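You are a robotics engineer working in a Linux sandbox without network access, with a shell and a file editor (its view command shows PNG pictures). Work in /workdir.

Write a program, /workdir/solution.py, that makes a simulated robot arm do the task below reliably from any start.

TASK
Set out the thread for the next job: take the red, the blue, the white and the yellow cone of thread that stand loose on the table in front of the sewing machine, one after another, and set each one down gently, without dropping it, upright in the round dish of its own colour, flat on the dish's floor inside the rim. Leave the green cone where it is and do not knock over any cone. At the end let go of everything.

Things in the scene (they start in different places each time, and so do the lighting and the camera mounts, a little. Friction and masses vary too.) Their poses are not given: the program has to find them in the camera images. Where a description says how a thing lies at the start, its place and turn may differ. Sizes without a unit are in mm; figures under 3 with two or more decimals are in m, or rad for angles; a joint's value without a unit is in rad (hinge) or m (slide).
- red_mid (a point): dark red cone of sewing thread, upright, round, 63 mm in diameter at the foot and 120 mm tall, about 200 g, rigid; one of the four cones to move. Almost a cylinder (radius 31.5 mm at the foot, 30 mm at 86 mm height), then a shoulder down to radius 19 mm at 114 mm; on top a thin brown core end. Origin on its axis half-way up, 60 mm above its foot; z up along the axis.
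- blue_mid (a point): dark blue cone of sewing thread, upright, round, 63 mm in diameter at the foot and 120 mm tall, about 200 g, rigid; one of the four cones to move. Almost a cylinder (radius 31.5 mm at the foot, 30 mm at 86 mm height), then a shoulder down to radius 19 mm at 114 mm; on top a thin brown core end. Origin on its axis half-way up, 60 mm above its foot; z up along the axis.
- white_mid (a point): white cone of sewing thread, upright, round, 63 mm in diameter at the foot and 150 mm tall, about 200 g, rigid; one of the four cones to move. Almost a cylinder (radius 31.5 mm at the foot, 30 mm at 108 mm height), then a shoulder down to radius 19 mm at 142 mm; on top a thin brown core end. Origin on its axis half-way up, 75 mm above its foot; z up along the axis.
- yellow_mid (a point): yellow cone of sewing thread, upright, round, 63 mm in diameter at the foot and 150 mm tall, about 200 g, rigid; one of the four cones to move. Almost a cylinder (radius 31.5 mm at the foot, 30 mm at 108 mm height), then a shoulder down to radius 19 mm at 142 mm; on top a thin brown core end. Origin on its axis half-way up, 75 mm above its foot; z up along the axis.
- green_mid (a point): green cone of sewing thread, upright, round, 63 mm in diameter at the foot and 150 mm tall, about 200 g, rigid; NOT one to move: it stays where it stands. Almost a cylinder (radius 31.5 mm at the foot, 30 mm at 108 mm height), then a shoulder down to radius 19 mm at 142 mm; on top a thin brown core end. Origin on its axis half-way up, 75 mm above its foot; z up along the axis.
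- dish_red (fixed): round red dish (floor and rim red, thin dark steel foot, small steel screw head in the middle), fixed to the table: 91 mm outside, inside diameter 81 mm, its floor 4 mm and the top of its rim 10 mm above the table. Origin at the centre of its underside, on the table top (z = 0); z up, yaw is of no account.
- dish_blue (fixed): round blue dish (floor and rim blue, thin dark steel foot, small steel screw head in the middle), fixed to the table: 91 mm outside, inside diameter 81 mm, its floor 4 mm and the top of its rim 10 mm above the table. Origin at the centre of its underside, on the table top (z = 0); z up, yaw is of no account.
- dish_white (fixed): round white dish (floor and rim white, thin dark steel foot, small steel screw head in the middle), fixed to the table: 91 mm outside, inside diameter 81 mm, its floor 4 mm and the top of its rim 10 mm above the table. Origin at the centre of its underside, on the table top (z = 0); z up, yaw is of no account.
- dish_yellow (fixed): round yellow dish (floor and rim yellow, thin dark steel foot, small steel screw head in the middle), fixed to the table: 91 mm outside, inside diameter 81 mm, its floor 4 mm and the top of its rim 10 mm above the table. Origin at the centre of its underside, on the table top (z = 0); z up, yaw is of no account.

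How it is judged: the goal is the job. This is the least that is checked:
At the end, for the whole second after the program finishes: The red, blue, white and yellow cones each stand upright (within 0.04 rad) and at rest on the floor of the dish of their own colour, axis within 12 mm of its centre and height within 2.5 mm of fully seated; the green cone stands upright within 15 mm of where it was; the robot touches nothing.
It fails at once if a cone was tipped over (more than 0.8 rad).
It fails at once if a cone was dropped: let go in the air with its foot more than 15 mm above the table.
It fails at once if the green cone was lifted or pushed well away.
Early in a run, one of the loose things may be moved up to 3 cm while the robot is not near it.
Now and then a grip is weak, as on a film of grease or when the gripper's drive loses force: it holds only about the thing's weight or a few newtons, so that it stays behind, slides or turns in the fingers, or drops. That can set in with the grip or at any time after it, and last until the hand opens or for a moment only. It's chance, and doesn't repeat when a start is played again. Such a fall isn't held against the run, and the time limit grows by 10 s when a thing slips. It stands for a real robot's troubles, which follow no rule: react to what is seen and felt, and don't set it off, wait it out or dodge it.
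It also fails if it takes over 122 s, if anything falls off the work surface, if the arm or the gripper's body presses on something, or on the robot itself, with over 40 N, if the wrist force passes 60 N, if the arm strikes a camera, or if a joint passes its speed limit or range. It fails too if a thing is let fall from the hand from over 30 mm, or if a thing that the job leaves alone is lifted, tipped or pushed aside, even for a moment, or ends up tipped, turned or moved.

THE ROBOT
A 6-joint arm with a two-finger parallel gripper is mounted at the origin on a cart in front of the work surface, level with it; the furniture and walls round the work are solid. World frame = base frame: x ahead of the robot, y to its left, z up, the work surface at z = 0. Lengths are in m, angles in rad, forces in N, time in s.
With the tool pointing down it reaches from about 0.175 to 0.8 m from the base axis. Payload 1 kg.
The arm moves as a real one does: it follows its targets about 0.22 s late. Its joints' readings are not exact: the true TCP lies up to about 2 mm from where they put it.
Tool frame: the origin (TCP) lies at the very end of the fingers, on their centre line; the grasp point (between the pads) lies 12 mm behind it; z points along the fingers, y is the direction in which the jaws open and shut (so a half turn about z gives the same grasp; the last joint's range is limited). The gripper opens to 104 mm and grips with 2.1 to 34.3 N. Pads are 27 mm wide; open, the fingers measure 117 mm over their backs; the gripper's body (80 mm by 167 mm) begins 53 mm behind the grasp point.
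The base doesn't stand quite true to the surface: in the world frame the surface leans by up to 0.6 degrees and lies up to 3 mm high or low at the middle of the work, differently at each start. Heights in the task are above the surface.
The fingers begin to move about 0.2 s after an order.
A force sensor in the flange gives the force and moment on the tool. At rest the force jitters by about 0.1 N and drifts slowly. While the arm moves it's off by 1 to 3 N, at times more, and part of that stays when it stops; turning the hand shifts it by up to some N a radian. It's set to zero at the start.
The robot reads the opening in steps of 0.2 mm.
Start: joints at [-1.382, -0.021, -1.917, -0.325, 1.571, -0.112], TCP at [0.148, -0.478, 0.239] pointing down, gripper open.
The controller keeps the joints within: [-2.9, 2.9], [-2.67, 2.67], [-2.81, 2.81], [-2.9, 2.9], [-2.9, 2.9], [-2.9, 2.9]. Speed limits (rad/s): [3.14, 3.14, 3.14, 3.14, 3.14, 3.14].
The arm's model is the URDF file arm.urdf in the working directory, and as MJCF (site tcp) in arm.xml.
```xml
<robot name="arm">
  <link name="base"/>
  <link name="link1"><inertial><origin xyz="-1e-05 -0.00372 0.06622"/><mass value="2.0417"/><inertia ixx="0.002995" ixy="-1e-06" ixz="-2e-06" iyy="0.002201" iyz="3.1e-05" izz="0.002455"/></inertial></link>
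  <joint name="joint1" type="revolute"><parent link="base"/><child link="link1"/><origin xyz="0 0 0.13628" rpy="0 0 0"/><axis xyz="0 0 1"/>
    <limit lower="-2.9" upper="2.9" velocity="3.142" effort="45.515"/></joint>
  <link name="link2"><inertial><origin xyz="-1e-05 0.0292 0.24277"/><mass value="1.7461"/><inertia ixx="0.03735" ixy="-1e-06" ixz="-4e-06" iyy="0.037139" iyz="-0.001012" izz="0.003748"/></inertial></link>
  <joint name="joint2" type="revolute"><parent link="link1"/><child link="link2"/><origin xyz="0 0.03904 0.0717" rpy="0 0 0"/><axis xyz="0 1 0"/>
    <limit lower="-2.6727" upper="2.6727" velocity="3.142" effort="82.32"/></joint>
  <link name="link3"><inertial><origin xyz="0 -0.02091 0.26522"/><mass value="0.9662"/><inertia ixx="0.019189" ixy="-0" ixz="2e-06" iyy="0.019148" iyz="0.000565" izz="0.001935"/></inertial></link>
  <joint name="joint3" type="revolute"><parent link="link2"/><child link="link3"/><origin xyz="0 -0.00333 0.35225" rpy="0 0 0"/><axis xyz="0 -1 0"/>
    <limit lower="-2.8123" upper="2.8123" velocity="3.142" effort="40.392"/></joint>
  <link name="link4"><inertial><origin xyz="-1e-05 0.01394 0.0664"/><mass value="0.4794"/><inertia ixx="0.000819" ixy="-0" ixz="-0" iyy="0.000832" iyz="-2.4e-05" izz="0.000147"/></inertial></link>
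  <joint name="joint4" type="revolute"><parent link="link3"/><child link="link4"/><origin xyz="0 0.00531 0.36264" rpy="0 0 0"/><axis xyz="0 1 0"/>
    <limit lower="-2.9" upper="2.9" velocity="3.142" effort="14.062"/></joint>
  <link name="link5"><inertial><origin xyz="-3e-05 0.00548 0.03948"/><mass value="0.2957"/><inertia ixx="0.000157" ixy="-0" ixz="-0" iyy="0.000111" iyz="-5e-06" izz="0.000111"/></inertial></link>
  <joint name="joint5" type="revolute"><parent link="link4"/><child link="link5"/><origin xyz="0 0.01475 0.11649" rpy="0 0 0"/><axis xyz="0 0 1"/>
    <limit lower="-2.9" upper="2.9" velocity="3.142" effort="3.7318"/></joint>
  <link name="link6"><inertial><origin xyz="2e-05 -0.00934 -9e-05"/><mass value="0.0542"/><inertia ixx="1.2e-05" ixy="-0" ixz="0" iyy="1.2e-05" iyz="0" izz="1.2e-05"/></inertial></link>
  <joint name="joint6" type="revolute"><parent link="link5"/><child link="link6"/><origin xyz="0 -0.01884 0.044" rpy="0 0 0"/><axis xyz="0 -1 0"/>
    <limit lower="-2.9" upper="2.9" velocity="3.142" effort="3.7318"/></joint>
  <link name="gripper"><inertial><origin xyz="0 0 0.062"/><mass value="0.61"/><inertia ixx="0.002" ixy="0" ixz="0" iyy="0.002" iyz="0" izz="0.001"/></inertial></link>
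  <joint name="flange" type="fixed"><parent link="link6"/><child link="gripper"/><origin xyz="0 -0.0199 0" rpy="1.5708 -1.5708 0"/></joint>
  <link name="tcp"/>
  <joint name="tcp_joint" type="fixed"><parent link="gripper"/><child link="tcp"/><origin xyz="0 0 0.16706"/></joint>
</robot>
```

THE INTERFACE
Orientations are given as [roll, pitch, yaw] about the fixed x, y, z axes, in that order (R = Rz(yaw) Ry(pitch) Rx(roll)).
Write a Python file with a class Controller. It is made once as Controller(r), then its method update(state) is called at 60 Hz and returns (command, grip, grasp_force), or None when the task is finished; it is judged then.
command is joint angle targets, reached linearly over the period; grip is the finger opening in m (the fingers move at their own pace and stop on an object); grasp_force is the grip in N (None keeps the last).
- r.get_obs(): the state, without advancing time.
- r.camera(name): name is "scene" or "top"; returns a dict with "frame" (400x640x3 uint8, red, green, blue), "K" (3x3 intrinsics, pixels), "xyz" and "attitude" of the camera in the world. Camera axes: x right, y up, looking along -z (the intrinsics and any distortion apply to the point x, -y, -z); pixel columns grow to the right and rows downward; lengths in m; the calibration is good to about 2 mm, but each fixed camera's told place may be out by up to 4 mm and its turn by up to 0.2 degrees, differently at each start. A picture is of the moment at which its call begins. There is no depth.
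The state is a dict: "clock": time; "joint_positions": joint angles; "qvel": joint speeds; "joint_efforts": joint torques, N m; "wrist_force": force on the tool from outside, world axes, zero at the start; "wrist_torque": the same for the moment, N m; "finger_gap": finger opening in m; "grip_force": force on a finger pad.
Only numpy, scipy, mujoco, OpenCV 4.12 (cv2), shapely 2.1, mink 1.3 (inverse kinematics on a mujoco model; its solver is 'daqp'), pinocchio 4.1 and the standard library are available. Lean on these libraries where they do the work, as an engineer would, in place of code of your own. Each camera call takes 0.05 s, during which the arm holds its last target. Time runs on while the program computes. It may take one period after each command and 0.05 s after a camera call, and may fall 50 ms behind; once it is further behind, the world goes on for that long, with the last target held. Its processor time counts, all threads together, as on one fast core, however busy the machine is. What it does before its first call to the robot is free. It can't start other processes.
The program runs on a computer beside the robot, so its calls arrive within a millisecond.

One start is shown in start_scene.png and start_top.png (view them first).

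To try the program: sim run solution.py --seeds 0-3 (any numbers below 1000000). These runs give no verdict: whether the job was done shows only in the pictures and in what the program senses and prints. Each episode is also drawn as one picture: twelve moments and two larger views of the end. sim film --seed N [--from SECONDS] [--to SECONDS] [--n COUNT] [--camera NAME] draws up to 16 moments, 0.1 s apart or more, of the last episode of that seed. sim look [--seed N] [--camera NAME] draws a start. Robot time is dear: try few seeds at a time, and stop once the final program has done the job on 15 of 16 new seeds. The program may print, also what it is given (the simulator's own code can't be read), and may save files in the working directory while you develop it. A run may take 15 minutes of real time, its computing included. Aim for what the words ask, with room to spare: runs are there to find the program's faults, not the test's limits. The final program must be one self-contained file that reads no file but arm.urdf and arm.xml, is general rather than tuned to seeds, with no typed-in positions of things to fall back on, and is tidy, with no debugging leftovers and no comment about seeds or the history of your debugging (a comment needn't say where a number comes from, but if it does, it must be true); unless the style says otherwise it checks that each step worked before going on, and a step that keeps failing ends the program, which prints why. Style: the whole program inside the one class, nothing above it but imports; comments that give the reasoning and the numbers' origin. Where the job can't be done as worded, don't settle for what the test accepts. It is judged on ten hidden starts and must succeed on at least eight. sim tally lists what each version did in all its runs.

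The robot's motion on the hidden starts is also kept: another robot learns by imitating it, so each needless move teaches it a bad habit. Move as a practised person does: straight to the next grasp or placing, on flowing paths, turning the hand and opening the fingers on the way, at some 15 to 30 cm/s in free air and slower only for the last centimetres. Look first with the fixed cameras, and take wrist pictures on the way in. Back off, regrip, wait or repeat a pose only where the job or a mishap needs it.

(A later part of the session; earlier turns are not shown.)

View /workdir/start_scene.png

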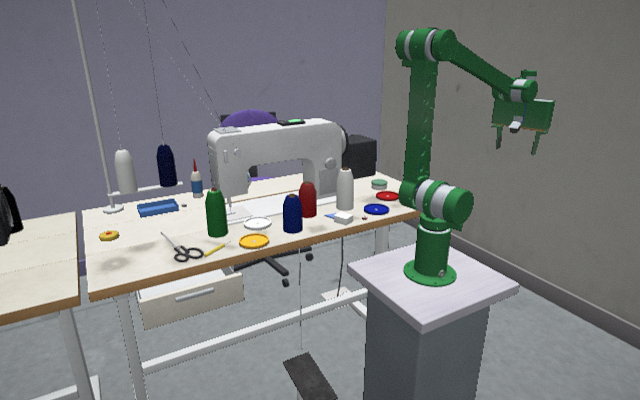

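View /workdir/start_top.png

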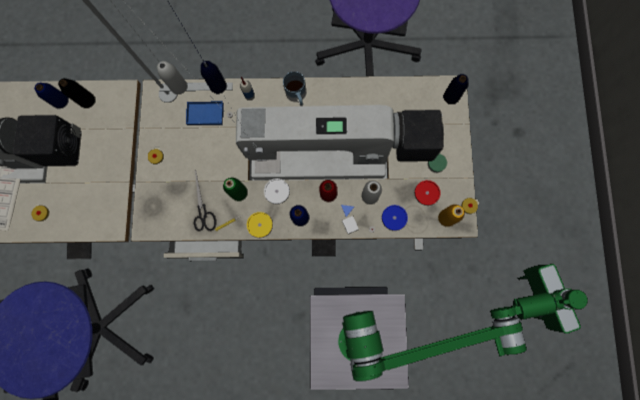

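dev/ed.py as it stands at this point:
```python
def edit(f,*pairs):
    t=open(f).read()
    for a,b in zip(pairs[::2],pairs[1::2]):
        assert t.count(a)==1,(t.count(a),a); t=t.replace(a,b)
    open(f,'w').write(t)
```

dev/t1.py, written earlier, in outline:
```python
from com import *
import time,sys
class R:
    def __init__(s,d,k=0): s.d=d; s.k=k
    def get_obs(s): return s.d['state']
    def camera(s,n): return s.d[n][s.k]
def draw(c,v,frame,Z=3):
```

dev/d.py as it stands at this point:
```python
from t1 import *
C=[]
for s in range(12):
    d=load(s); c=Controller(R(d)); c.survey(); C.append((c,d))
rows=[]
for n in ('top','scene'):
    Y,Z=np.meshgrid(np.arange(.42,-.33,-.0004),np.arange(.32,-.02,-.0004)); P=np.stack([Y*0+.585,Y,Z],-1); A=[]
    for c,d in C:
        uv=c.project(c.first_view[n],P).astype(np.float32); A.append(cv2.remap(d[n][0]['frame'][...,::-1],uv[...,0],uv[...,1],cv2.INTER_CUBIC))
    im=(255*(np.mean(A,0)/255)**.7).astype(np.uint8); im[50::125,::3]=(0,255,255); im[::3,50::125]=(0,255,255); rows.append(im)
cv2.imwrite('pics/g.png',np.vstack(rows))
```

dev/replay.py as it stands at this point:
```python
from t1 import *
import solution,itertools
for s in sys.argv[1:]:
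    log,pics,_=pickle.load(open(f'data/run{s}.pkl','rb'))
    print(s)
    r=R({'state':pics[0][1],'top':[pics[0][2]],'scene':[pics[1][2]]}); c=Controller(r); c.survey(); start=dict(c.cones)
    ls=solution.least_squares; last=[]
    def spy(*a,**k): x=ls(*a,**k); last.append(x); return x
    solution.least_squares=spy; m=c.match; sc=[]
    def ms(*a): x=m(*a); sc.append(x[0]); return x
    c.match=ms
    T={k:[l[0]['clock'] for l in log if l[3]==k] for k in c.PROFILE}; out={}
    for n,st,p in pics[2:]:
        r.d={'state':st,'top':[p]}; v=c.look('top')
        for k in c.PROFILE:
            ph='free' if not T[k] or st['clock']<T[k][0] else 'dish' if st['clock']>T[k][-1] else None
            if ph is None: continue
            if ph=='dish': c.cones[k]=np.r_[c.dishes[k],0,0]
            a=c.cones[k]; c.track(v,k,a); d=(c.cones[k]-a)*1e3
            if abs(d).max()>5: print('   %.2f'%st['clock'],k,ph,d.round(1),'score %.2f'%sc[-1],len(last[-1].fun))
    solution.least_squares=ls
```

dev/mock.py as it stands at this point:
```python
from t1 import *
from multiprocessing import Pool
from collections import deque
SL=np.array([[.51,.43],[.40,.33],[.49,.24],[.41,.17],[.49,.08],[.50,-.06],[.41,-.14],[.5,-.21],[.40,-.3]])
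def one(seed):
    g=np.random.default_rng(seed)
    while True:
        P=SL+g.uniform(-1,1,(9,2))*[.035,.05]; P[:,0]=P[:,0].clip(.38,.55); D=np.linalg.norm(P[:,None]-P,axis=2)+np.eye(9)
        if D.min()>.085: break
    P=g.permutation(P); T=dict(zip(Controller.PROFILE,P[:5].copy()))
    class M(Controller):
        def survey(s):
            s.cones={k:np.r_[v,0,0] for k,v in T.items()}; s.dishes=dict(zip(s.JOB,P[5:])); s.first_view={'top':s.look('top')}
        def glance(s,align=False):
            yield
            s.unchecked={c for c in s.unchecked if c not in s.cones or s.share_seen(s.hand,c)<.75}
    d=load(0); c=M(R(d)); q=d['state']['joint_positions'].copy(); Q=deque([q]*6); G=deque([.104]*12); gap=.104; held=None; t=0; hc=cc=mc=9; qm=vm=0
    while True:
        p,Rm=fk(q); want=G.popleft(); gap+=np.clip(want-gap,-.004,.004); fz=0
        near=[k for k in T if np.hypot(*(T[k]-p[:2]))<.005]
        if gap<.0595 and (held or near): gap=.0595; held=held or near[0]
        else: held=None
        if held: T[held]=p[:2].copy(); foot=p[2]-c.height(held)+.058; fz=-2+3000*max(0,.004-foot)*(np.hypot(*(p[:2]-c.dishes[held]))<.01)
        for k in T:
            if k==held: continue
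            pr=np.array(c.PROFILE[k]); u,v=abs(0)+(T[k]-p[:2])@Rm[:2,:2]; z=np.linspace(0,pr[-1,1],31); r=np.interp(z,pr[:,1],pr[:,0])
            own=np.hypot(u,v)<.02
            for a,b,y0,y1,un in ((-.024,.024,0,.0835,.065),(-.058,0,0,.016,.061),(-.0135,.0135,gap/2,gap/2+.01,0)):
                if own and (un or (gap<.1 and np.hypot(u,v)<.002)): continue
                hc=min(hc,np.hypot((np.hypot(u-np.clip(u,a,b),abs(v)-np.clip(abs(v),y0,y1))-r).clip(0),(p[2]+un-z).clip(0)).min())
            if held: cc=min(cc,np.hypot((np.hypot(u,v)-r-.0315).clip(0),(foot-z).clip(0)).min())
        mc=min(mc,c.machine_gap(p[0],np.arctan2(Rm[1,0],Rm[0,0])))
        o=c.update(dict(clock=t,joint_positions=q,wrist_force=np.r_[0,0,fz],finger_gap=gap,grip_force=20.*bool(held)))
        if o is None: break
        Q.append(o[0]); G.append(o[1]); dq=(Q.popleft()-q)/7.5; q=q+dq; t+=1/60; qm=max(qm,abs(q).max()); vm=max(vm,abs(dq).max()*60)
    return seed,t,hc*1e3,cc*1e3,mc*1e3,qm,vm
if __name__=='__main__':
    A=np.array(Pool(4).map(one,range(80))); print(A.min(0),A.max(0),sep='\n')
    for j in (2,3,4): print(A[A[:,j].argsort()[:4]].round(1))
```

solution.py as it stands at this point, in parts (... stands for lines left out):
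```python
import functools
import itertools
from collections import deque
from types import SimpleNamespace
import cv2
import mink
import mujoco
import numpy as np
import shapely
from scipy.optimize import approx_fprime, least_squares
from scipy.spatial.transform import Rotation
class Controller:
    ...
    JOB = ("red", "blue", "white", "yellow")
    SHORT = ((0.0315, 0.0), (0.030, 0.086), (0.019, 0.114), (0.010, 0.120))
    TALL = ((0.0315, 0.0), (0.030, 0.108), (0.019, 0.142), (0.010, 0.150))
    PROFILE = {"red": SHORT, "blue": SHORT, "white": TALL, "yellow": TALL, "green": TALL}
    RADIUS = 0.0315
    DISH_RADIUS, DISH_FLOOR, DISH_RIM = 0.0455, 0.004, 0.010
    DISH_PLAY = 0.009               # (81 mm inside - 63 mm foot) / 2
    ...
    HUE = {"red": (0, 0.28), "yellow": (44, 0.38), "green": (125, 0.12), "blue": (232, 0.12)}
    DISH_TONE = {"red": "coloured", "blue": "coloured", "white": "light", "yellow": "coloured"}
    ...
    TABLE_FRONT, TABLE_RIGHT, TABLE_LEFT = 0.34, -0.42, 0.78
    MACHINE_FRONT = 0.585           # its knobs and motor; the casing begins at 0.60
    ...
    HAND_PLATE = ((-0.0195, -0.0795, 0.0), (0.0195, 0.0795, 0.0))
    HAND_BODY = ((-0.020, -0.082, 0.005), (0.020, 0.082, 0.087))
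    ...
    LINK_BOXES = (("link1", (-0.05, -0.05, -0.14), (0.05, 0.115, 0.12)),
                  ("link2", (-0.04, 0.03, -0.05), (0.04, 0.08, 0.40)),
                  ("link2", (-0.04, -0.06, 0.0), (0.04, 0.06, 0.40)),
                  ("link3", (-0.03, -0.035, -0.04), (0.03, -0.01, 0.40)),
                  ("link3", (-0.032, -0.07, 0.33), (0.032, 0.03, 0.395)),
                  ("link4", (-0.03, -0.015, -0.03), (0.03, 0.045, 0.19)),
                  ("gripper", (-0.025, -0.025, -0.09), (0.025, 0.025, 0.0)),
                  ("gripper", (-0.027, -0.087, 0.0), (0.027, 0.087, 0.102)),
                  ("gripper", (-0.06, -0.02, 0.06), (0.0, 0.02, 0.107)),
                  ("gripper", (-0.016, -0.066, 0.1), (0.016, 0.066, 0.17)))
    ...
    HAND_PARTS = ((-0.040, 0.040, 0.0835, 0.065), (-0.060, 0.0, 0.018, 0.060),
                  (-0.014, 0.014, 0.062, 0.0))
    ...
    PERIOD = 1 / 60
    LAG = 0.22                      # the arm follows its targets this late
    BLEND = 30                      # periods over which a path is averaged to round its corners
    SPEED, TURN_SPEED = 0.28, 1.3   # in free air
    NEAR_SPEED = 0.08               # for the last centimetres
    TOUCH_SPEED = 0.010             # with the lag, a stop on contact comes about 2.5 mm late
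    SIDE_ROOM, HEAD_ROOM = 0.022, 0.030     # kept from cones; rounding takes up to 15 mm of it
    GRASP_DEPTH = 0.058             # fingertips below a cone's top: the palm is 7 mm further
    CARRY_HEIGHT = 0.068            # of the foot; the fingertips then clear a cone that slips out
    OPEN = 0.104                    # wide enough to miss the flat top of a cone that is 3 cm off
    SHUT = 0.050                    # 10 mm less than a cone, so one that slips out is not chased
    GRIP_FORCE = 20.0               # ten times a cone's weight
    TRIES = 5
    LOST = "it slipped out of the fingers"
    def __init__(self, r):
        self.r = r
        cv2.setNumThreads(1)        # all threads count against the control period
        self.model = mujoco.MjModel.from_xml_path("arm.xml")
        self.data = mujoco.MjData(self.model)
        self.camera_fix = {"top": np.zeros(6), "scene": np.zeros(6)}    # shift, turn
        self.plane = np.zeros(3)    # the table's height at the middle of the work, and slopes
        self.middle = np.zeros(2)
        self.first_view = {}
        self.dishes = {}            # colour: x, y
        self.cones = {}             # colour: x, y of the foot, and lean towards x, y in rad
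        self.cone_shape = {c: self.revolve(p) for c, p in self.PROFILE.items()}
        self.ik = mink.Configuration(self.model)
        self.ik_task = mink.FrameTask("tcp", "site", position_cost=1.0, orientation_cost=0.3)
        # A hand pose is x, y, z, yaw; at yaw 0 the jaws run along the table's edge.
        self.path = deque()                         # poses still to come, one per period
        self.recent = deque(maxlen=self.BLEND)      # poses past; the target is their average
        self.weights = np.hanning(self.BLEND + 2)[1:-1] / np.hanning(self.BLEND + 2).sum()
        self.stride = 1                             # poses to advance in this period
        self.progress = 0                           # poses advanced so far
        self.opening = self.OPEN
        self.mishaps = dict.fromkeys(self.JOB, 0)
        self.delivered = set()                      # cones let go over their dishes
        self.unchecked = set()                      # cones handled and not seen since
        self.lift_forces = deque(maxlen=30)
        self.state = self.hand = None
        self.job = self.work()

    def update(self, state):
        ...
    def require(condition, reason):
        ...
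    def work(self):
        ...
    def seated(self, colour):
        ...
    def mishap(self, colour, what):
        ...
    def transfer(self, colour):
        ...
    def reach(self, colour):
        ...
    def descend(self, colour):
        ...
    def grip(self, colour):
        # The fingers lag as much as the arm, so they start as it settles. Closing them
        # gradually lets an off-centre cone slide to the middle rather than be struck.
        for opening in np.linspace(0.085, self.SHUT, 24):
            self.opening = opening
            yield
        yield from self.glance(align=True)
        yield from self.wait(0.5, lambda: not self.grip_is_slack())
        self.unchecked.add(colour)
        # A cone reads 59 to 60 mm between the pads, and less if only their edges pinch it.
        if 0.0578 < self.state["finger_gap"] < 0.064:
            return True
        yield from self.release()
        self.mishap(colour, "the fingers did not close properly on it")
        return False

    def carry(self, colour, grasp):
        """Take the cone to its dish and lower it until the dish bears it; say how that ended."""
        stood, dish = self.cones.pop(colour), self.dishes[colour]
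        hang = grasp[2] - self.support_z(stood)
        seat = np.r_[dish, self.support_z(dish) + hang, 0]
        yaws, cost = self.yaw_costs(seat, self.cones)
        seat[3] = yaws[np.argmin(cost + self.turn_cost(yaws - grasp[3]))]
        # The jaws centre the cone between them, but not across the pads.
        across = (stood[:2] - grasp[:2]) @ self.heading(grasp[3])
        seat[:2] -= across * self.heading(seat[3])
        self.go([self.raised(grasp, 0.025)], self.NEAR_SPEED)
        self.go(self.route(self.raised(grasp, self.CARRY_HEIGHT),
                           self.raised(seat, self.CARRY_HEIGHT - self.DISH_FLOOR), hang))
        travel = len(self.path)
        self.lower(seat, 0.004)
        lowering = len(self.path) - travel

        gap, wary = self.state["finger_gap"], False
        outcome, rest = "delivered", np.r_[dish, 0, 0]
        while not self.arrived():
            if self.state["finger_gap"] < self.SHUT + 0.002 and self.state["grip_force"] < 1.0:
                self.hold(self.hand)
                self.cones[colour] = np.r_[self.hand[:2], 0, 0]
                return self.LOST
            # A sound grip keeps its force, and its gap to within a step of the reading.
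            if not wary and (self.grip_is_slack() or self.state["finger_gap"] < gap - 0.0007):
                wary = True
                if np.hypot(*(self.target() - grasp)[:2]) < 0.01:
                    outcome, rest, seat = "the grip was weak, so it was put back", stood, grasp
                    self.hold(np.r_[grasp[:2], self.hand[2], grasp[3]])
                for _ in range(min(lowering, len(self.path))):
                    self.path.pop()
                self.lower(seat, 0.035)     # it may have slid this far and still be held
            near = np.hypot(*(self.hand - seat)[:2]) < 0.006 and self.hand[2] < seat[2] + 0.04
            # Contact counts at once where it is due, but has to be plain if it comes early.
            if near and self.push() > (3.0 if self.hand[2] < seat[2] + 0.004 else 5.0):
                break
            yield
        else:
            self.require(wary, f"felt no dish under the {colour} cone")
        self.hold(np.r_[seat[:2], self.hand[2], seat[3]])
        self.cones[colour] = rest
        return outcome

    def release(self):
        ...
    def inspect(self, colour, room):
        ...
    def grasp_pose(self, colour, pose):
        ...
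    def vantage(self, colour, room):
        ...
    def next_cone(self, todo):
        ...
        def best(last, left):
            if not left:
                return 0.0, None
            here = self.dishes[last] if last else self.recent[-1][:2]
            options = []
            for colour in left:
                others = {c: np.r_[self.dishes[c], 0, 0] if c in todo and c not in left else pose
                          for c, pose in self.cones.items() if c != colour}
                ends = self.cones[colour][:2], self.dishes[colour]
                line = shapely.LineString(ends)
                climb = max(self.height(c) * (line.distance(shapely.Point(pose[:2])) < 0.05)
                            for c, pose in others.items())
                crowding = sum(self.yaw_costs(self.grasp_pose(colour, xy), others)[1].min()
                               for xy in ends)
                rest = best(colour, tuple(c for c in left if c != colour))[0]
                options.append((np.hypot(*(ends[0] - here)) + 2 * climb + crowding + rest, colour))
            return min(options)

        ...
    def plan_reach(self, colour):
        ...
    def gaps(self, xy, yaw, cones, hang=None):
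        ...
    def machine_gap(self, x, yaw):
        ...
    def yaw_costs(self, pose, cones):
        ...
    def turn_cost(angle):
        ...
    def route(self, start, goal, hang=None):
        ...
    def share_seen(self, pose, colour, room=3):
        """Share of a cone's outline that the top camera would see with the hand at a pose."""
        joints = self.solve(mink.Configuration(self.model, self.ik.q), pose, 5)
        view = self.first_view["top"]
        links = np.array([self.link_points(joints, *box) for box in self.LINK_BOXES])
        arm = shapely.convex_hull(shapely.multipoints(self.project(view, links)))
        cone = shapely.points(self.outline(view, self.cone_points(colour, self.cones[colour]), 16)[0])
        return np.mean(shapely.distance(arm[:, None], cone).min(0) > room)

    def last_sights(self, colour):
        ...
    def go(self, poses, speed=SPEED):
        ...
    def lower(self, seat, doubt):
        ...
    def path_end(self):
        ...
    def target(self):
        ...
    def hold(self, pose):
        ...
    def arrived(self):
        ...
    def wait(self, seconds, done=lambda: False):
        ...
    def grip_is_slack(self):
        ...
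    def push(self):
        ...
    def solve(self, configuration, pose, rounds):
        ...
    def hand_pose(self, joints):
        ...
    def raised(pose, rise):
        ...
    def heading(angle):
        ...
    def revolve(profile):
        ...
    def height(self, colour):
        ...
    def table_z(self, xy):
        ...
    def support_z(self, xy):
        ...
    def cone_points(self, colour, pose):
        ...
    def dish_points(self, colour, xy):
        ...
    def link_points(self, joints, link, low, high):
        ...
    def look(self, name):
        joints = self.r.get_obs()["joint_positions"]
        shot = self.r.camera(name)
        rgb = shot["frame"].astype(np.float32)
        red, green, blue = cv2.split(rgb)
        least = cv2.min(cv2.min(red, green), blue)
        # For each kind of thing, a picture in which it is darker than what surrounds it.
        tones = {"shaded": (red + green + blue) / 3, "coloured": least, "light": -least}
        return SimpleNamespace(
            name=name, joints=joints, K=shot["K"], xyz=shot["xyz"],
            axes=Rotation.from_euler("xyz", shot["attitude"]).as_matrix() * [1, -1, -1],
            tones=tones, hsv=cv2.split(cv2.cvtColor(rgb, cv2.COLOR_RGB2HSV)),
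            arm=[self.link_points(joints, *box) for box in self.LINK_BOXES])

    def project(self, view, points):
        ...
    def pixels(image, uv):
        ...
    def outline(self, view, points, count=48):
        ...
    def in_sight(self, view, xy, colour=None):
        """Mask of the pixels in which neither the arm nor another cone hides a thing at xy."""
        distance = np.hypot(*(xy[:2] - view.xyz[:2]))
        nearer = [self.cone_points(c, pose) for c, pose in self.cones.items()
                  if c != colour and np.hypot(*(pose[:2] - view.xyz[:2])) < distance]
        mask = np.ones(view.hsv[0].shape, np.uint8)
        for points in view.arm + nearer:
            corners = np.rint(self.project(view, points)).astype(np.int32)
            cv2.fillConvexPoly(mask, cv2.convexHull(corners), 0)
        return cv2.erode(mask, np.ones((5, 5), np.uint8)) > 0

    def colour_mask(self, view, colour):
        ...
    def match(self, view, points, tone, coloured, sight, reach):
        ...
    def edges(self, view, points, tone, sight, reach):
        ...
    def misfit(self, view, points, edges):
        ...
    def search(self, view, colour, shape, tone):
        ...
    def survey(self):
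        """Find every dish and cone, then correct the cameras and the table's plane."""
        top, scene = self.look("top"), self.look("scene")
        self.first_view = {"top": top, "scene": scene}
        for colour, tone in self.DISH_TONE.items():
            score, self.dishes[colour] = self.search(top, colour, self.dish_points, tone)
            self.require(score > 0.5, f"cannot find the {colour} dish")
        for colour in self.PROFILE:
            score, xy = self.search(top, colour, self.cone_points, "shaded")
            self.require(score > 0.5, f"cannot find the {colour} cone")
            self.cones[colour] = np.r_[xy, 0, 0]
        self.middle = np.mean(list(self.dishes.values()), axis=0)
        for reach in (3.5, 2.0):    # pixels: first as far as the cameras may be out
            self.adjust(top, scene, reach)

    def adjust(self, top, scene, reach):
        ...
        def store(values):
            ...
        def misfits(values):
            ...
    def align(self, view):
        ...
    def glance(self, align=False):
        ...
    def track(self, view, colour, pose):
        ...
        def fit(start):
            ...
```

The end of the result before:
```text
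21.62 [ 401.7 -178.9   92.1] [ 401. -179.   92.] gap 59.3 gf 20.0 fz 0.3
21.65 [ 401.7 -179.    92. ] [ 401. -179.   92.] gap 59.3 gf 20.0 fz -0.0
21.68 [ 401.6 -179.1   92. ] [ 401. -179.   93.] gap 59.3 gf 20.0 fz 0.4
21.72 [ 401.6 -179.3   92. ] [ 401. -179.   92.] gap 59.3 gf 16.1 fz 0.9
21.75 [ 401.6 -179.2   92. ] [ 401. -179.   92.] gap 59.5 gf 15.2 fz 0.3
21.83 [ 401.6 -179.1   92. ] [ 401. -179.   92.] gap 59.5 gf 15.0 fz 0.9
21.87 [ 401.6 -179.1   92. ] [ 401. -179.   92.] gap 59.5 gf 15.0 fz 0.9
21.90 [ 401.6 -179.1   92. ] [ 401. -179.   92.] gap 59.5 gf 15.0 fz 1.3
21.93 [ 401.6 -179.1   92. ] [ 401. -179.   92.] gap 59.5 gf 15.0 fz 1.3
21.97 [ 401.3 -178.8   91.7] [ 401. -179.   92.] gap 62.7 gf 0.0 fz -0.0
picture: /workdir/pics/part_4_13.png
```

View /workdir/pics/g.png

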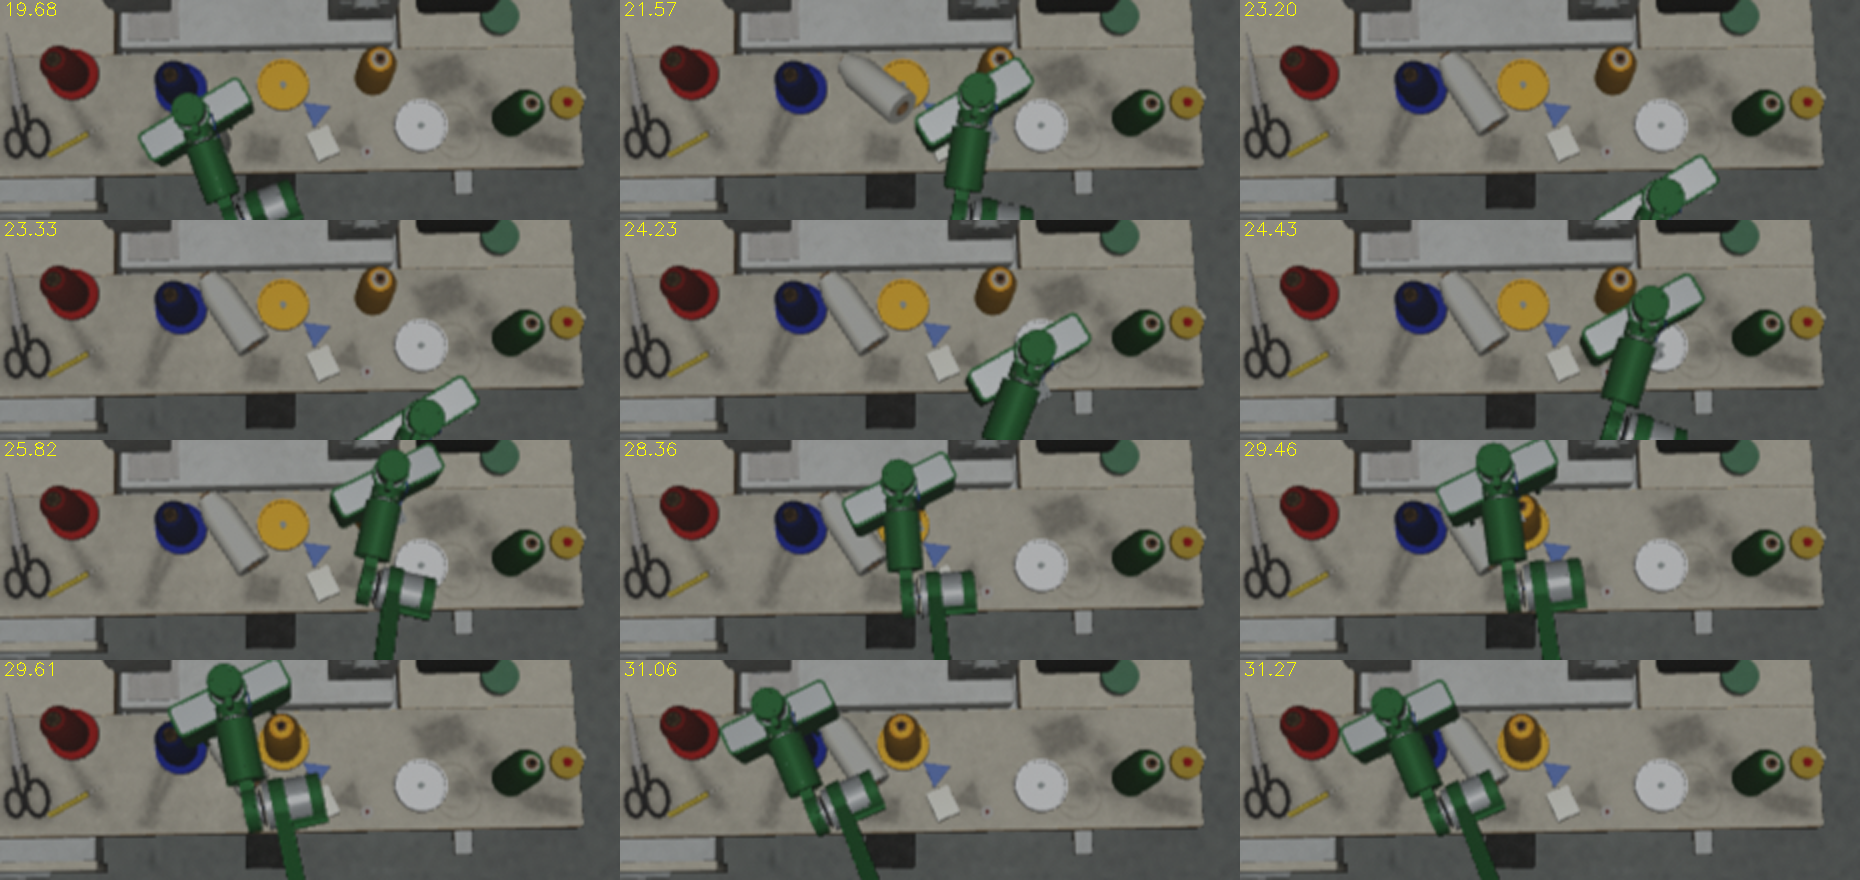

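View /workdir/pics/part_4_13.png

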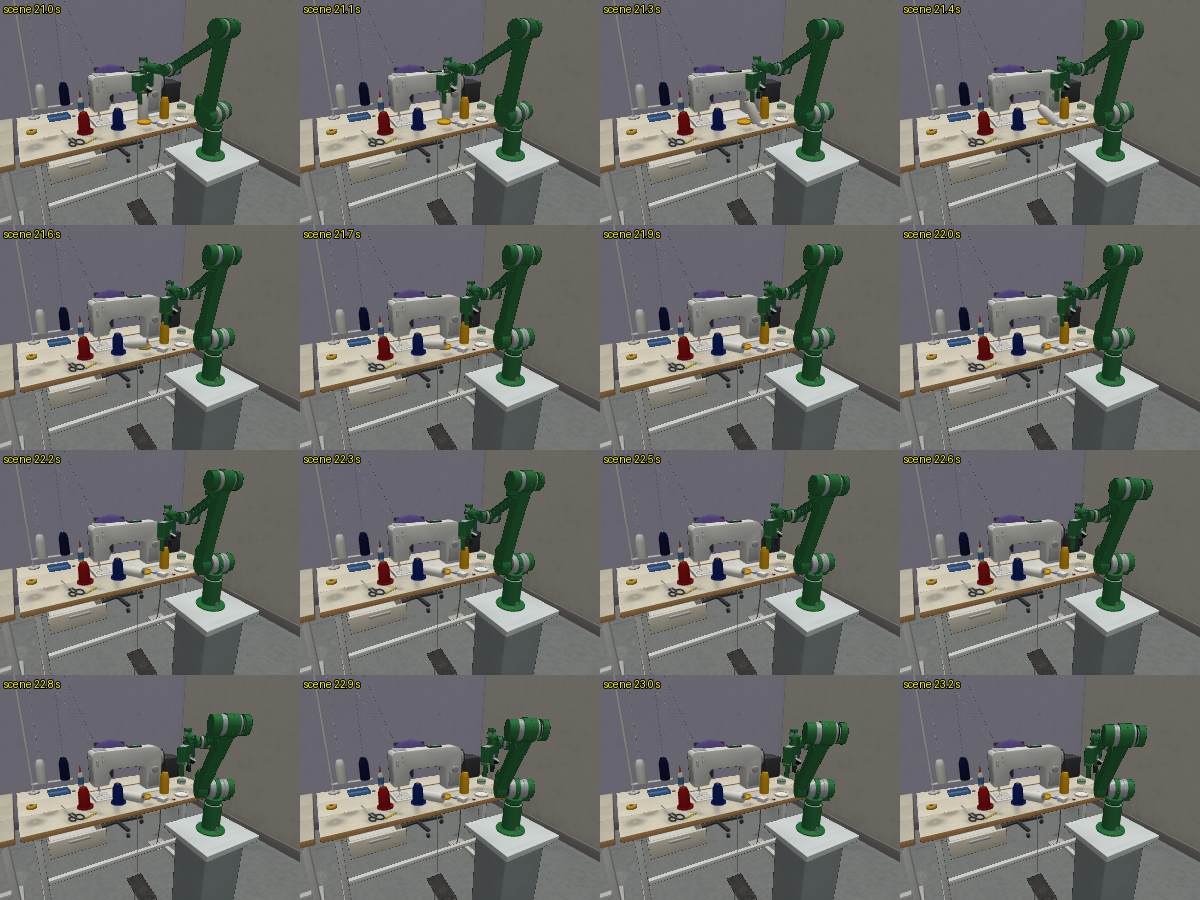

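```bash
cd /workdir; cat > dev/e6.py <<'E'
from ed import edit
t=open('solution.py').read()
def between(a,b): return t[t.index(a):t.index(b)]
edit('solution.py',
between('        rgb = shot["frame"]','        return SimpleNamespace'),
'''        rgb = shot["frame"]
        red, green, blue = cv2.split(rgb)
        mean = (red.astype(np.float32) + green + blue) / 3
        least = cv2.min(cv2.min(red, green), blue).astype(np.float32)
        # For each kind of thing, a picture in which it is darker than what surrounds it.
        tones = {"shaded": mean, "coloured": least, "light": -least}
''',
between('        mask = np.ones(view.hsv','    def match'),
'''        hidden = self.cover(view, view.arm + nearer)
        return cv2.dilate(hidden, np.ones((5, 5), np.uint8)) == 0

    def cover(self, view, things):
        """Mask of the pixels that some convex things take up."""
        mask = np.zeros_like(view.hsv[0])
        for points in things:
            corners = np.rint(self.project(view, points)).astype(np.int32)
            cv2.fillConvexPoly(mask, cv2.convexHull(corners), 1)
        return mask

    def colour_mask(self, view, colour):
        """Pixels of this colour that are neither another cone's nor the bare dish's."""
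        hue, saturation, _ = view.hsv

        def tinted(name):
            middle, least = self.HUE[name]
            off = cv2.absdiff(hue, middle / 2)      # OpenCV counts hue in steps of 2 degrees
            return (saturation > round(255 * least)) & ((off < 12) | (off > 180 - 12))

        # In shade the white cone is a mid grey: all that marks it is its lack of any tint.
        mask = tinted(colour) if colour in self.HUE else ~np.any([tinted(c) for c in self.HUE], 0)
        others = [self.cone_points(c, pose) for c, pose in self.cones.items()
                  if c != colour and c not in self.unchecked - self.delivered]
        mask &= self.cover(view, others) == 0
        if colour in self.dishes:
            dish = self.cover(view, [self.dish_points(colour, self.dishes[colour])])
            change = cv2.absdiff(view.tones["shaded"], self.first_view.tones["shaded"])
            mask &= (dish == 0) | (change > 8)
        return mask

''',
'self.first_view = {"top": top, "scene": scene}','self.first_view = top',
'self.first_view = {}','self.first_view = None      # from above, with the dishes still bare',
'self.first_view["top"]','self.first_view',
'''                rest = best(colour''','''                if any(np.hypot(*(pose[:2] - ends[1])) < 0.075 for pose in others.values()):
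                    crowding += 10      # another cone is on or against this dish: that goes first
                rest = best(colour''',
'''[:2]) < 0.006 and self.hand''','''[:2]) < 0.012 and self.hand''',
'''                break
            yield
        else:''','''                break
            self.require(self.push() < 12.0, f"the {colour} cone came down on something in its way")
            yield
        else:''',
'0.0578 <','0.0573 <','A cone reads 59 to 60 mm','A cone reads 58 to 60 mm')
E
python dev/e6.py; sed -i "s/s.first_view={'top':s.look('top')}/s.first_view=s.look('top')/" dev/mock.py
cat > dev/d.py <<'E'
from t1 import *
# margin of best over runner-up (elsewhere) for each of the nine searches; then the toppled case
for s in sys.argv[1:]:
    log,pics,_=pickle.load(open(f'data/run{s}.pkl','rb'))
    r=R({'state':pics[0][1],'top':[pics[0][2]],'scene':[pics[1][2]]}); c=Controller(r); m=c.match; F=[]; out=[]; se=c.search
    def ms(v,p,*a): x=m(v,p,*a); F.append((x[0],p.mean(0)[:2]+x[1])); return x
    def ss(*a):
        F.clear(); x=se(*a); out.append('%.2f/%.2f'%(x[0],max(f[0] for f in F if np.hypot(*(f[1]-x[1]))>.05))); return x
    c.match=ms; c.search=ss; t=time.process_time(); c.survey(); print(s,*out,'%.2f'%(time.process_time()-t))
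    if s=='13':
        for k in('red','blue'): c.cones[k]=np.r_[c.dishes[k],0,0]
        n,st,p=[p for p in pics if p[1]['clock']>23.1][0]; r.d={'state':st,'top':[p]}; print('toppled',se(c.look('top'),'white',c.cone_points,'shaded'))
E
export OMP_NUM_THREADS=1; python dev/d.py $(seq 0 14); python dev/replay.py $(seq 0 12) | tr '\n' ' '
```

```bash
cd /workdir; sed -n 1,400p solution.py; awk 'length>100{print FILENAME": "FNR": "length}' solution.py
```

```text
0 1.00/0.56 1.00/0.53 1.00/0.67 1.00/0.50 1.00/0.04 1.00/0.00 1.00/0.70 1.00/0.38 0.97/0.41 0.61
1 1.00/0.47 1.00/0.41 0.99/0.64 1.00/0.53 1.00/0.00 0.97/0.05 0.99/0.62 1.00/0.38 0.97/0.41 1.05
2 1.00/0.53 1.00/0.47 1.00/0.65 1.00/0.53 1.00/0.00 1.00/0.17 0.84/0.68 1.00/0.38 0.94/0.41 0.75
3 1.00/0.44 1.00/0.41 1.00/0.67 1.00/0.53 1.00/0.00 1.00/0.15 1.00/0.68 1.00/0.31 0.91/0.41 0.68
4 1.00/0.44 1.00/0.50 1.00/0.67 1.00/0.53 1.00/0.03 1.00/0.14 1.00/0.64 0.84/0.34 1.00/0.38 0.65
5 1.00/0.56 1.00/0.50 0.99/0.65 1.00/0.50 1.00/0.00 1.00/0.14 0.96/0.62 0.97/0.37 0.99/0.38 0.82
6 1.00/0.50 1.00/0.43 0.97/0.63 1.00/0.47 1.00/0.04 1.00/0.15 0.99/0.65 0.97/0.34 1.00/0.41 0.77
7 1.00/0.53 1.00/0.41 0.99/0.64 1.00/0.53 1.00/0.00 1.00/0.04 0.96/0.66 1.00/0.31 0.93/0.41 0.60
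8 1.00/0.56 1.00/0.44 1.00/0.68 1.00/0.51 1.00/0.00 0.94/0.09 0.92/0.67 1.00/0.38 1.00/0.41 0.70
9 1.00/0.50 1.00/0.41 1.00/0.62 1.00/0.55 1.00/0.00 1.00/0.16 0.90/0.66 0.90/0.34 0.94/0.41 0.77
10 1.00/0.47 1.00/0.41 0.98/0.62 1.00/0.50 1.00/0.00 1.00/0.16 1.00/0.65 1.00/0.38 0.94/0.39 0.77
11 1.00/0.47 1.00/0.44 0.97/0.66 1.00/0.51 1.00/0.00 1.00/0.17 0.94/0.70 1.00/0.38 0.97/0.38 0.72
12 1.00/0.41 1.00/0.47 1.00/0.64 1.00/0.50 1.00/0.00 1.00/0.16 0.96/0.63 1.00/0.38 0.94/0.41 0.91
13 1.00/0.53 1.00/0.41 1.00/0.67 1.00/0.50 1.00/0.00 1.00/0.20 1.00/0.69 1.00/0.37 1.00/0.41 0.65
toppled (np.float64(0.6609374284744263), array([0.385, 0.504]))
14 1.00/0.53 1.00/0.47 1.00/0.73 1.00/0.53 1.00/0.00 0.97/0.00 0.87/0.65 1.00/0.38 0.91/0.38 0.78
0    4.04 blue free [ 9.6 13.1  0.   0. ] score 1.00 48 1 2    2.03 white free [10.1 27.3  0.   0. ] score 0.92 45 3 4    7.17 red free [-8.7 16.2  0.   0. ] score 1.00 48 5 6    4.76 red free [-17.6  -9.2   0.    0. ] score 1.00 48 7    4.35 yellow free [23.1  8.2  0.   0. ] score 0.96 45 8    2.57 red free [16.7  4.6  0.   0. ] score 1.00 48 9    2.17 blue free [-13.1  20.    0.    0. ] score 1.00 48 10    4.79 yellow free [-14.   10.2   0.    0. ] score 1.00 48 11    3.07 red free [  5.9 -20.4   0.    0. ] score 0.75 19 12    3.30 blue free [19.9  8.8  0.   0. ] score 1.00 48
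```

```text
import functools
import itertools
from collections import deque
from types import SimpleNamespace

import cv2
import mink
import mujoco
import numpy as np
import shapely
from scipy.optimize import approx_fprime, least_squares
from scipy.spatial.transform import Rotation


class Controller:
    """Sets four cones of thread into the dishes of their colours.

    Things are found by fitting their known outlines to the fixed cameras' pictures, and the
    cameras' poses are corrected against the robot's own hand. Each cone is taken from above,
    carried no higher than its neighbours demand, lowered until the wrist feels the dish, and
    afterwards checked by camera. The job is a generator that yields once per control period.
    """

    # ---- The things, from the task's description; profiles are (radius, height) pairs.
    JOB = ("red", "blue", "white", "yellow")
    SHORT = ((0.0315, 0.0), (0.030, 0.086), (0.019, 0.114), (0.010, 0.120))
    TALL = ((0.0315, 0.0), (0.030, 0.108), (0.019, 0.142), (0.010, 0.150))
    PROFILE = {"red": SHORT, "blue": SHORT, "white": TALL, "yellow": TALL, "green": TALL}
    RADIUS = 0.0315
    DISH_RADIUS, DISH_FLOOR, DISH_RIM = 0.0455, 0.004, 0.010
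    DISH_PLAY = 0.009               # (81 mm inside - 63 mm foot) / 2
    # Hue in degrees and least saturation: the nearer the hue to the table's beige, the more.
    HUE = {"red": (0, 0.28), "yellow": (44, 0.38), "green": (125, 0.12), "blue": (232, 0.12)}
    DISH_TONE = {"red": "coloured", "blue": "coloured", "white": "light", "yellow": "coloured"}

    # ---- The fixed furniture, measured in the cameras' pictures.
    TABLE_FRONT, TABLE_RIGHT, TABLE_LEFT = 0.34, -0.42, 0.78
    MACHINE_FRONT = 0.585           # its knobs and motor; the casing begins at 0.60

    # ---- The robot. Boxes are (low corner, high corner), measured in the pictures.
    # The light plate on top of the hand and the hand's dark body, in the flange's frame.
    HAND_PLATE = ((-0.0195, -0.0795, 0.0), (0.0195, 0.0795, 0.0))
    HAND_BODY = ((-0.020, -0.082, 0.005), (0.020, 0.082, 0.087))
    # Generous boxes round the links, to tell what the arm hides from a camera.
    LINK_BOXES = (("link1", (-0.05, -0.05, -0.14), (0.05, 0.115, 0.12)),
                  ("link2", (-0.04, 0.03, -0.05), (0.04, 0.08, 0.40)),
                  ("link2", (-0.04, -0.06, 0.0), (0.04, 0.06, 0.40)),
                  ("link3", (-0.03, -0.035, -0.04), (0.03, -0.01, 0.40)),
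                  ("link3", (-0.032, -0.07, 0.33), (0.032, 0.03, 0.395)),
                  ("link4", (-0.03, -0.015, -0.03), (0.03, 0.045, 0.19)),
                  ("gripper", (-0.025, -0.025, -0.09), (0.025, 0.025, 0.0)),
                  ("gripper", (-0.027, -0.087, 0.0), (0.027, 0.087, 0.102)),
                  ("gripper", (-0.06, -0.02, 0.06), (0.0, 0.02, 0.107)),
                  ("gripper", (-0.016, -0.066, 0.1), (0.016, 0.066, 0.17)))
    # The hand from above, for keeping clear: x from, x to, half length along the jaws, and the
    # underside's height over the TCP. Body (as specified), the bracket on its side, fingers.
    HAND_PARTS = ((-0.040, 0.040, 0.0835, 0.065), (-0.060, 0.0, 0.018, 0.060),
                  (-0.014, 0.014, 0.062, 0.0))

    # ---- The way of working.
    PERIOD = 1 / 60
    LAG = 0.22                      # the arm follows its targets this late
    BLEND = 30                      # periods over which a path is averaged to round its corners
    SPEED, TURN_SPEED = 0.28, 1.3   # in free air
    NEAR_SPEED = 0.08               # for the last centimetres
    TOUCH_SPEED = 0.010             # with the lag, a stop on contact comes about 2.5 mm late
    SIDE_ROOM, HEAD_ROOM = 0.022, 0.030     # kept from cones; rounding takes up to 15 mm of it
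    GRASP_DEPTH = 0.058             # fingertips below a cone's top: the palm is 7 mm further
    CARRY_HEIGHT = 0.068            # of the foot; the fingertips then clear a cone that slips out
    OPEN = 0.104                    # wide enough to miss the flat top of a cone that is 3 cm off
    SHUT = 0.050                    # 10 mm less than a cone, so one that slips out is not chased
    GRIP_FORCE = 20.0               # ten times a cone's weight
    TRIES = 5
    LOST = "it slipped out of the fingers"

    def __init__(self, r):
        self.r = r
        cv2.setNumThreads(1)        # all threads count against the control period
        self.model = mujoco.MjModel.from_xml_path("arm.xml")
        self.data = mujoco.MjData(self.model)
        self.camera_fix = {"top": np.zeros(6), "scene": np.zeros(6)}    # shift, turn
        self.plane = np.zeros(3)    # the table's height at the middle of the work, and slopes
        self.middle = np.zeros(2)
        self.first_view = None      # from above, with the dishes still bare
        self.dishes = {}            # colour: x, y
        self.cones = {}             # colour: x, y of the foot, and lean towards x, y in rad
        self.cone_shape = {c: self.revolve(p) for c, p in self.PROFILE.items()}
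        self.ik = mink.Configuration(self.model)
        self.ik_task = mink.FrameTask("tcp", "site", position_cost=1.0, orientation_cost=0.3)
        # A hand pose is x, y, z, yaw; at yaw 0 the jaws run along the table's edge.
        self.path = deque()                         # poses still to come, one per period
        self.recent = deque(maxlen=self.BLEND)      # poses past; the target is their average
        self.weights = np.hanning(self.BLEND + 2)[1:-1] / np.hanning(self.BLEND + 2).sum()
        self.stride = 1                             # poses to advance in this period
        self.progress = 0                           # poses advanced so far
        self.opening = self.OPEN
        self.mishaps = dict.fromkeys(self.JOB, 0)
        self.delivered = set()                      # cones let go over their dishes
        self.unchecked = set()                      # cones handled and not seen since
        self.lift_forces = deque(maxlen=30)
        self.state = self.hand = None
        self.job = self.work()

    def update(self, state):
        self.state = state
        self.hand = self.hand_pose(state["joint_positions"])
        self.lift_forces.append(state["wrist_force"][2])
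        if not self.recent:
            self.ik.update(state["joint_positions"])
            self.hold(self.hand)
        try:
            next(self.job)
        except StopIteration:
            print("All four cones stand in their dishes.")
            return None
        except RuntimeError as reason:
            print(f"Stopped: {reason}.")
            return None
        for _ in range(self.stride):
            self.recent.append(self.path.popleft() if self.path else self.recent[-1])
        self.progress += self.stride
        self.stride = 1
        return self.solve(self.ik, self.target(), 2), self.opening, self.GRIP_FORCE

    @staticmethod
    def require(condition, reason):
        if not condition:
            raise RuntimeError(reason)

    # ------------------------------------------------------------------ the job

    def work(self):
        self.survey()
        while True:
            todo = [colour for colour in self.JOB if not self.seated(colour)]
            if todo:
                yield from self.transfer(self.next_cone(todo))
            elif self.unchecked:
                yield from self.inspect(min(self.unchecked), 3)
            else:
                return

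    def seated(self, colour):
        pose = self.cones[colour]
        off_centre = np.hypot(*(pose[:2] - self.dishes[colour]))
        return off_centre < self.DISH_PLAY + 0.001 and not pose[2:].any()

    def mishap(self, colour, what):
        print(f"The {colour} cone: {what}.")
        self.mishaps[colour] += 1
        self.require(self.mishaps[colour] < self.TRIES,
                     f"the {colour} cone is not in its dish after {self.TRIES} tries")

    def transfer(self, colour):
        """One go at moving a cone; after a mishap, find out where it has got to."""
        if colour in self.delivered:
            self.delivered.remove(colour)
            self.mishap(colour, "it is not flat in its dish")
        grasp = yield from self.reach(colour)
        while grasp is not None and (yield from self.grip(colour)):
            outcome = yield from self.carry(colour, grasp)
            yield from self.release()
            if outcome == "delivered":
                self.delivered.add(colour)
                return
            self.mishap(colour, outcome)
            if outcome == self.LOST:
                break
            # It stands between the open fingers again, ready for a fresh grip.
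            self.go([grasp], self.NEAR_SPEED)
            if not (yield from self.descend(colour)):
                break
        yield from self.inspect(colour, 15)

    def reach(self, colour):
        """Bring the open fingers round a cone, watching it on the way; return the grasp."""
        grasp = self.plan_reach(colour)
        for moment in self.last_sights(colour):
            while self.progress < moment:
                yield
            before = dict(self.cones)
            yield from self.glance()
            if max(np.hypot(*(self.cones[c] - before[c])[:2]) for c in before) > 0.006:
                if self.recent[-1][2] < grasp[2] + self.GRASP_DEPTH + 0.02:
                    self.hold(self.target())        # take back the descent that was under way
                grasp = self.plan_reach(colour)
        return grasp if (yield from self.descend(colour)) else None

    def descend(self, colour):
        """Finish the path to a grasp, unless the hand comes down on something."""
        while not self.arrived():
            if self.push() > 6.0:       # twice the sensor's error in motion
                self.hold(self.hand)
                self.mishap(colour, "the hand met something on its way down")
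                return False
            yield
        return True

    def grip(self, colour):
        # The fingers lag as much as the arm, so they start as it settles. Closing them
        # gradually lets an off-centre cone slide to the middle rather than be struck.
        for opening in np.linspace(0.085, self.SHUT, 24):
            self.opening = opening
            yield
        yield from self.glance(align=True)
        yield from self.wait(0.5, lambda: not self.grip_is_slack())
        self.unchecked.add(colour)
        # A cone reads 58 to 60 mm between the pads, and less if only their edges pinch it.
        if 0.0573 < self.state["finger_gap"] < 0.064:
            return True
        yield from self.release()
        self.mishap(colour, "the fingers did not close properly on it")
        return False

    def carry(self, colour, grasp):
        """Take the cone to its dish and lower it until the dish bears it; say how that ended."""
        stood, dish = self.cones.pop(colour), self.dishes[colour]
        hang = grasp[2] - self.support_z(stood)
        seat = np.r_[dish, self.support_z(dish) + hang, 0]
        yaws, cost = self.yaw_costs(seat, self.cones)
        seat[3] = yaws[np.argmin(cost + self.turn_cost(yaws - grasp[3]))]
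        # The jaws centre the cone between them, but not across the pads.
        across = (stood[:2] - grasp[:2]) @ self.heading(grasp[3])
        seat[:2] -= across * self.heading(seat[3])
        self.go([self.raised(grasp, 0.025)], self.NEAR_SPEED)
        self.go(self.route(self.raised(grasp, self.CARRY_HEIGHT),
                           self.raised(seat, self.CARRY_HEIGHT - self.DISH_FLOOR), hang))
        travel = len(self.path)
        self.lower(seat, 0.004)
        lowering = len(self.path) - travel

        gap, wary = self.state["finger_gap"], False
        outcome, rest = "delivered", np.r_[dish, 0, 0]
        while not self.arrived():
            if self.state["finger_gap"] < self.SHUT + 0.002 and self.state["grip_force"] < 1.0:
                self.hold(self.hand)
                self.cones[colour] = np.r_[self.hand[:2], 0, 0]
                return self.LOST
            # A sound grip keeps its force, and its gap to within a step of the reading.
            if not wary and (self.grip_is_slack() or self.state["finger_gap"] < gap - 0.0007):
                wary = True
                if np.hypot(*(self.target() - grasp)[:2]) < 0.01:
                    outcome, rest, seat = "the grip was weak, so it was put back", stood, grasp
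                    self.hold(np.r_[grasp[:2], self.hand[2], grasp[3]])
                for _ in range(min(lowering, len(self.path))):
                    self.path.pop()
                self.lower(seat, 0.035)     # it may have slid this far and still be held
            near = np.hypot(*(self.hand - seat)[:2]) < 0.012 and self.hand[2] < seat[2] + 0.04
            # Contact counts at once where it is due, but has to be plain if it comes early.
            if near and self.push() > (3.0 if self.hand[2] < seat[2] + 0.004 else 5.0):
                break
            self.require(self.push() < 12.0, f"the {colour} cone came down on something in its way")
            yield
        else:
            self.require(wary, f"felt no dish under the {colour} cone")
        self.hold(np.r_[seat[:2], self.hand[2], seat[3]])
        self.cones[colour] = rest
        return outcome

    def release(self):
        """Open the fingers, and use the time they take for a look at the table."""
        self.opening = self.OPEN
        yield from self.glance()
        yield from self.wait(1.0, lambda: self.state["finger_gap"] > 0.066)
        self.require(self.state["finger_gap"] > 0.066, "the fingers do not open")

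    def inspect(self, colour, room):
        """Draw the hand back until a cone is in sight with room pixels to spare, and find it."""
        self.unchecked.add(colour)
        for spare in (room, 40):
            self.go(self.route(self.recent[-1], self.vantage(colour, spare)))
            while not self.arrived():
                yield
            yield from self.wait(self.LAG)
            yield from self.glance()
            if colour in self.unchecked:
                view = self.look("top")
                _, xy = self.search(view, colour, self.cone_points, "shaded")
                self.track(view, colour, np.r_[xy, 0, 0])
            if colour not in self.unchecked:
                return
        raise RuntimeError(f"the {colour} cone is not standing anywhere in sight")

    # ------------------------------------------------------------------ planning

    def grasp_pose(self, colour, pose):
        """The TCP on the axis of a cone, as far down as the palm allows."""
        up = self.height(colour) - self.GRASP_DEPTH
        lean = pose[2:] if len(pose) > 2 else 0
        return np.r_[pose[:2] + up * lean, self.support_z(pose) + up, 0]

    def vantage(self, colour, room):
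        """The nearest pose above the cones and away from the machine that uncovers a cone."""
        start = self.recent[-1]
        level = max(start[2], self.table_z(start) + self.TALL[-1][1] + self.HEAD_ROOM)
        poses = [np.r_[start[:2] + distance * self.heading(bearing), level, start[3]]
                 for distance in (0.12, 0.16, 0.20, 0.25, 0.32)
                 for bearing in np.radians([180, 150, -150, 120, -120, 90, -90])]
        poses = [pose for pose in poses if pose[0] > 0.25 and np.hypot(*pose[:2]) < 0.72]
        return next((pose for pose in poses if self.share_seen(pose, colour, room) == 1), poses[-1])

    def next_cone(self, todo):
        """First cone of the order with the least travel, climbing and crowding."""
        @functools.cache
        def best(last, left):
            if not left:
                return 0.0, None
            here = self.dishes[last] if last else self.recent[-1][:2]
            options = []
            for colour in left:
                others = {c: np.r_[self.dishes[c], 0, 0] if c in todo and c not in left else pose
                          for c, pose in self.cones.items() if c != colour}
                ends = self.cones[colour][:2], self.dishes[colour]
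                line = shapely.LineString(ends)
                climb = max(self.height(c) * (line.distance(shapely.Point(pose[:2])) < 0.05)
                            for c, pose in others.items())
                crowding = sum(self.yaw_costs(self.grasp_pose(colour, xy), others)[1].min()
                               for xy in ends)
                if any(np.hypot(*(pose[:2] - ends[1])) < 0.075 for pose in others.values()):
                    crowding += 10      # another cone is on or against this dish: that goes first
                rest = best(colour, tuple(c for c in left if c != colour))[0]
                options.append((np.hypot(*(ends[0] - here)) + 2 * climb + crowding + rest, colour))
            return min(options)

        return best(None, tuple(todo))[1]

    def plan_reach(self, colour):
        """Lay the path to a grasp, and return the grasp."""
        start = self.recent[-1]
        others = {c: pose for c, pose in self.cones.items() if c != colour}
        grasp = self.grasp_pose(colour, self.cones[colour])
        yaws, at_cone = self.yaw_costs(grasp, others)
        _, at_dish = self.yaw_costs(self.grasp_pose(colour, self.dishes[colour]), others)
        onward = (at_dish + self.turn_cost(yaws - yaws[:, None])).min(1)
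        grasp[3] = yaws[np.argmin(self.turn_cost(yaws - start[3]) + at_cone + onward)]
        self.path.clear()
        self.go(self.route(start, self.raised(grasp, self.GRASP_DEPTH + self.HEAD_ROOM)))
        self.go([self.raised(grasp, 0.012)], 2 * self.NEAR_SPEED)
        self.go([grasp], self.NEAR_SPEED)
        return grasp

    def gaps(self, xy, yaw, cones, hang=None):
        """For each cone and part of the hand or its load: the gap between them from above,
        and the TCP's height at which the part would just pass over the cone."""
        cos, sin = np.cos(yaw), np.sin(yaw)
        for colour, pose in cones.items():
            top = self.support_z(pose) + self.height(colour)
            dx, dy = pose[0] - xy[..., 0], pose[1] - xy[..., 1]
            u, v = dx * cos + dy * sin, abs(dy * cos - dx * sin)
            for back, front, half, underside in self.HAND_PARTS:
                yield np.hypot(u - u.clip(back, front), v - v.clip(0, half)) - self.RADIUS, top - underside
            if hang is not None:
                yield np.hypot(u, v) - 2 * self.RADIUS, top + hang

    def machine_gap(self, x, yaw):
        return self.MACHINE_FRONT - x - 0.025 * abs(np.cos(yaw)) - 0.0835 * abs(np.sin(yaw))

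    def yaw_costs(self, pose, cones):
        """Yaws, and how crowded the hand would be at each, priced in metres of travel."""
        yaws = np.radians(np.arange(-100, 101, 5))      # keeps the last joint well within range
        gaps = [gap for gap, over in self.gaps(pose[:2], yaws, cones) if pose[2] < over + 0.015]
        gaps.append(self.machine_gap(pose[0], yaws))
        return yaws, 0.3 * ((1 - np.array(gaps) / 0.025).clip(0) ** 2).sum(0) + 0.01 * yaws ** 2

    @staticmethod
    def turn_cost(angle):
        return 0.02 * abs(angle) + 0.01 * angle ** 2

    def route(self, start, goal, hang=None):
        """Poses along the best of a family of gentle curves, arched over what is in the way.

        hang is how far the foot of a carried cone is below the TCP.
        """
        s = np.linspace(0, 1, 61)
        poses = start + s[:, None] * (goal - start)
        side = (goal - start)[1::-1] * [1, -1]
        bows = np.array(list(itertools.product(np.linspace(-0.45, 0.45, 7), repeat=2)))
        xy = poses[:, :2] + (bows @ [3 * s * (1 - s) ** 2, 3 * s ** 2 * (1 - s)])[..., None] * side
        z = np.tile(poses[:, 2], (len(bows), 1))
        for gap, over in self.gaps(xy, poses[:, 3], self.cones, hang):
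            z = np.maximum(z, (gap < self.SIDE_ROOM) * (over + self.HEAD_ROOM))
        # Stay off the machine, and keep a load over the table in case it should slip.
        front = self.TABLE_FRONT + 0.05 if hang else min(start[0], goal[0], self.TABLE_FRONT)
        trespass = np.maximum(0.01 - self.machine_gap(xy[..., 0], poses[:, 3]), front - xy[..., 0])
        length = np.linalg.norm(np.diff(xy, axis=1), axis=2).sum(1)
        best = np.argmin(length + 2 * z.max(1) + 50 * trespass.clip(0).max(1))
        # The arch is a string drawn taut over the heights needed.
        hull = shapely.MultiPoint(np.r_[np.c_[s, z[best]], [[0.5, -1]]]).convex_hull
        arch = np.unique(shapely.get_coordinates(hull), axis=0)
        poses[:, :2], poses[:, 2] = xy[best], np.interp(s, *arch[arch[:, 1] > -1].T)
        return [*poses, goal]

    def share_seen(self, pose, colour, room=3):
        """Share of a cone's outline that the top camera would see with the hand at a pose."""
        joints = self.solve(mink.Configuration(self.model, self.ik.q), pose, 5)
        view = self.first_view
        links = np.array([self.link_points(joints, *box) for box in self.LINK_BOXES])
        arm = shapely.convex_hull(shapely.multipoints(self.project(view, links)))
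        cone = shapely.points(self.outline(view, self.cone_points(colour, self.cones[colour]), 16)[0])
        return np.mean(shapely.distance(arm[:, None], cone).min(0) > room)
solution.py: 351: 107
solution.py: 399: 102
solution.py: 682: 102
solution.py: 685: 102
```

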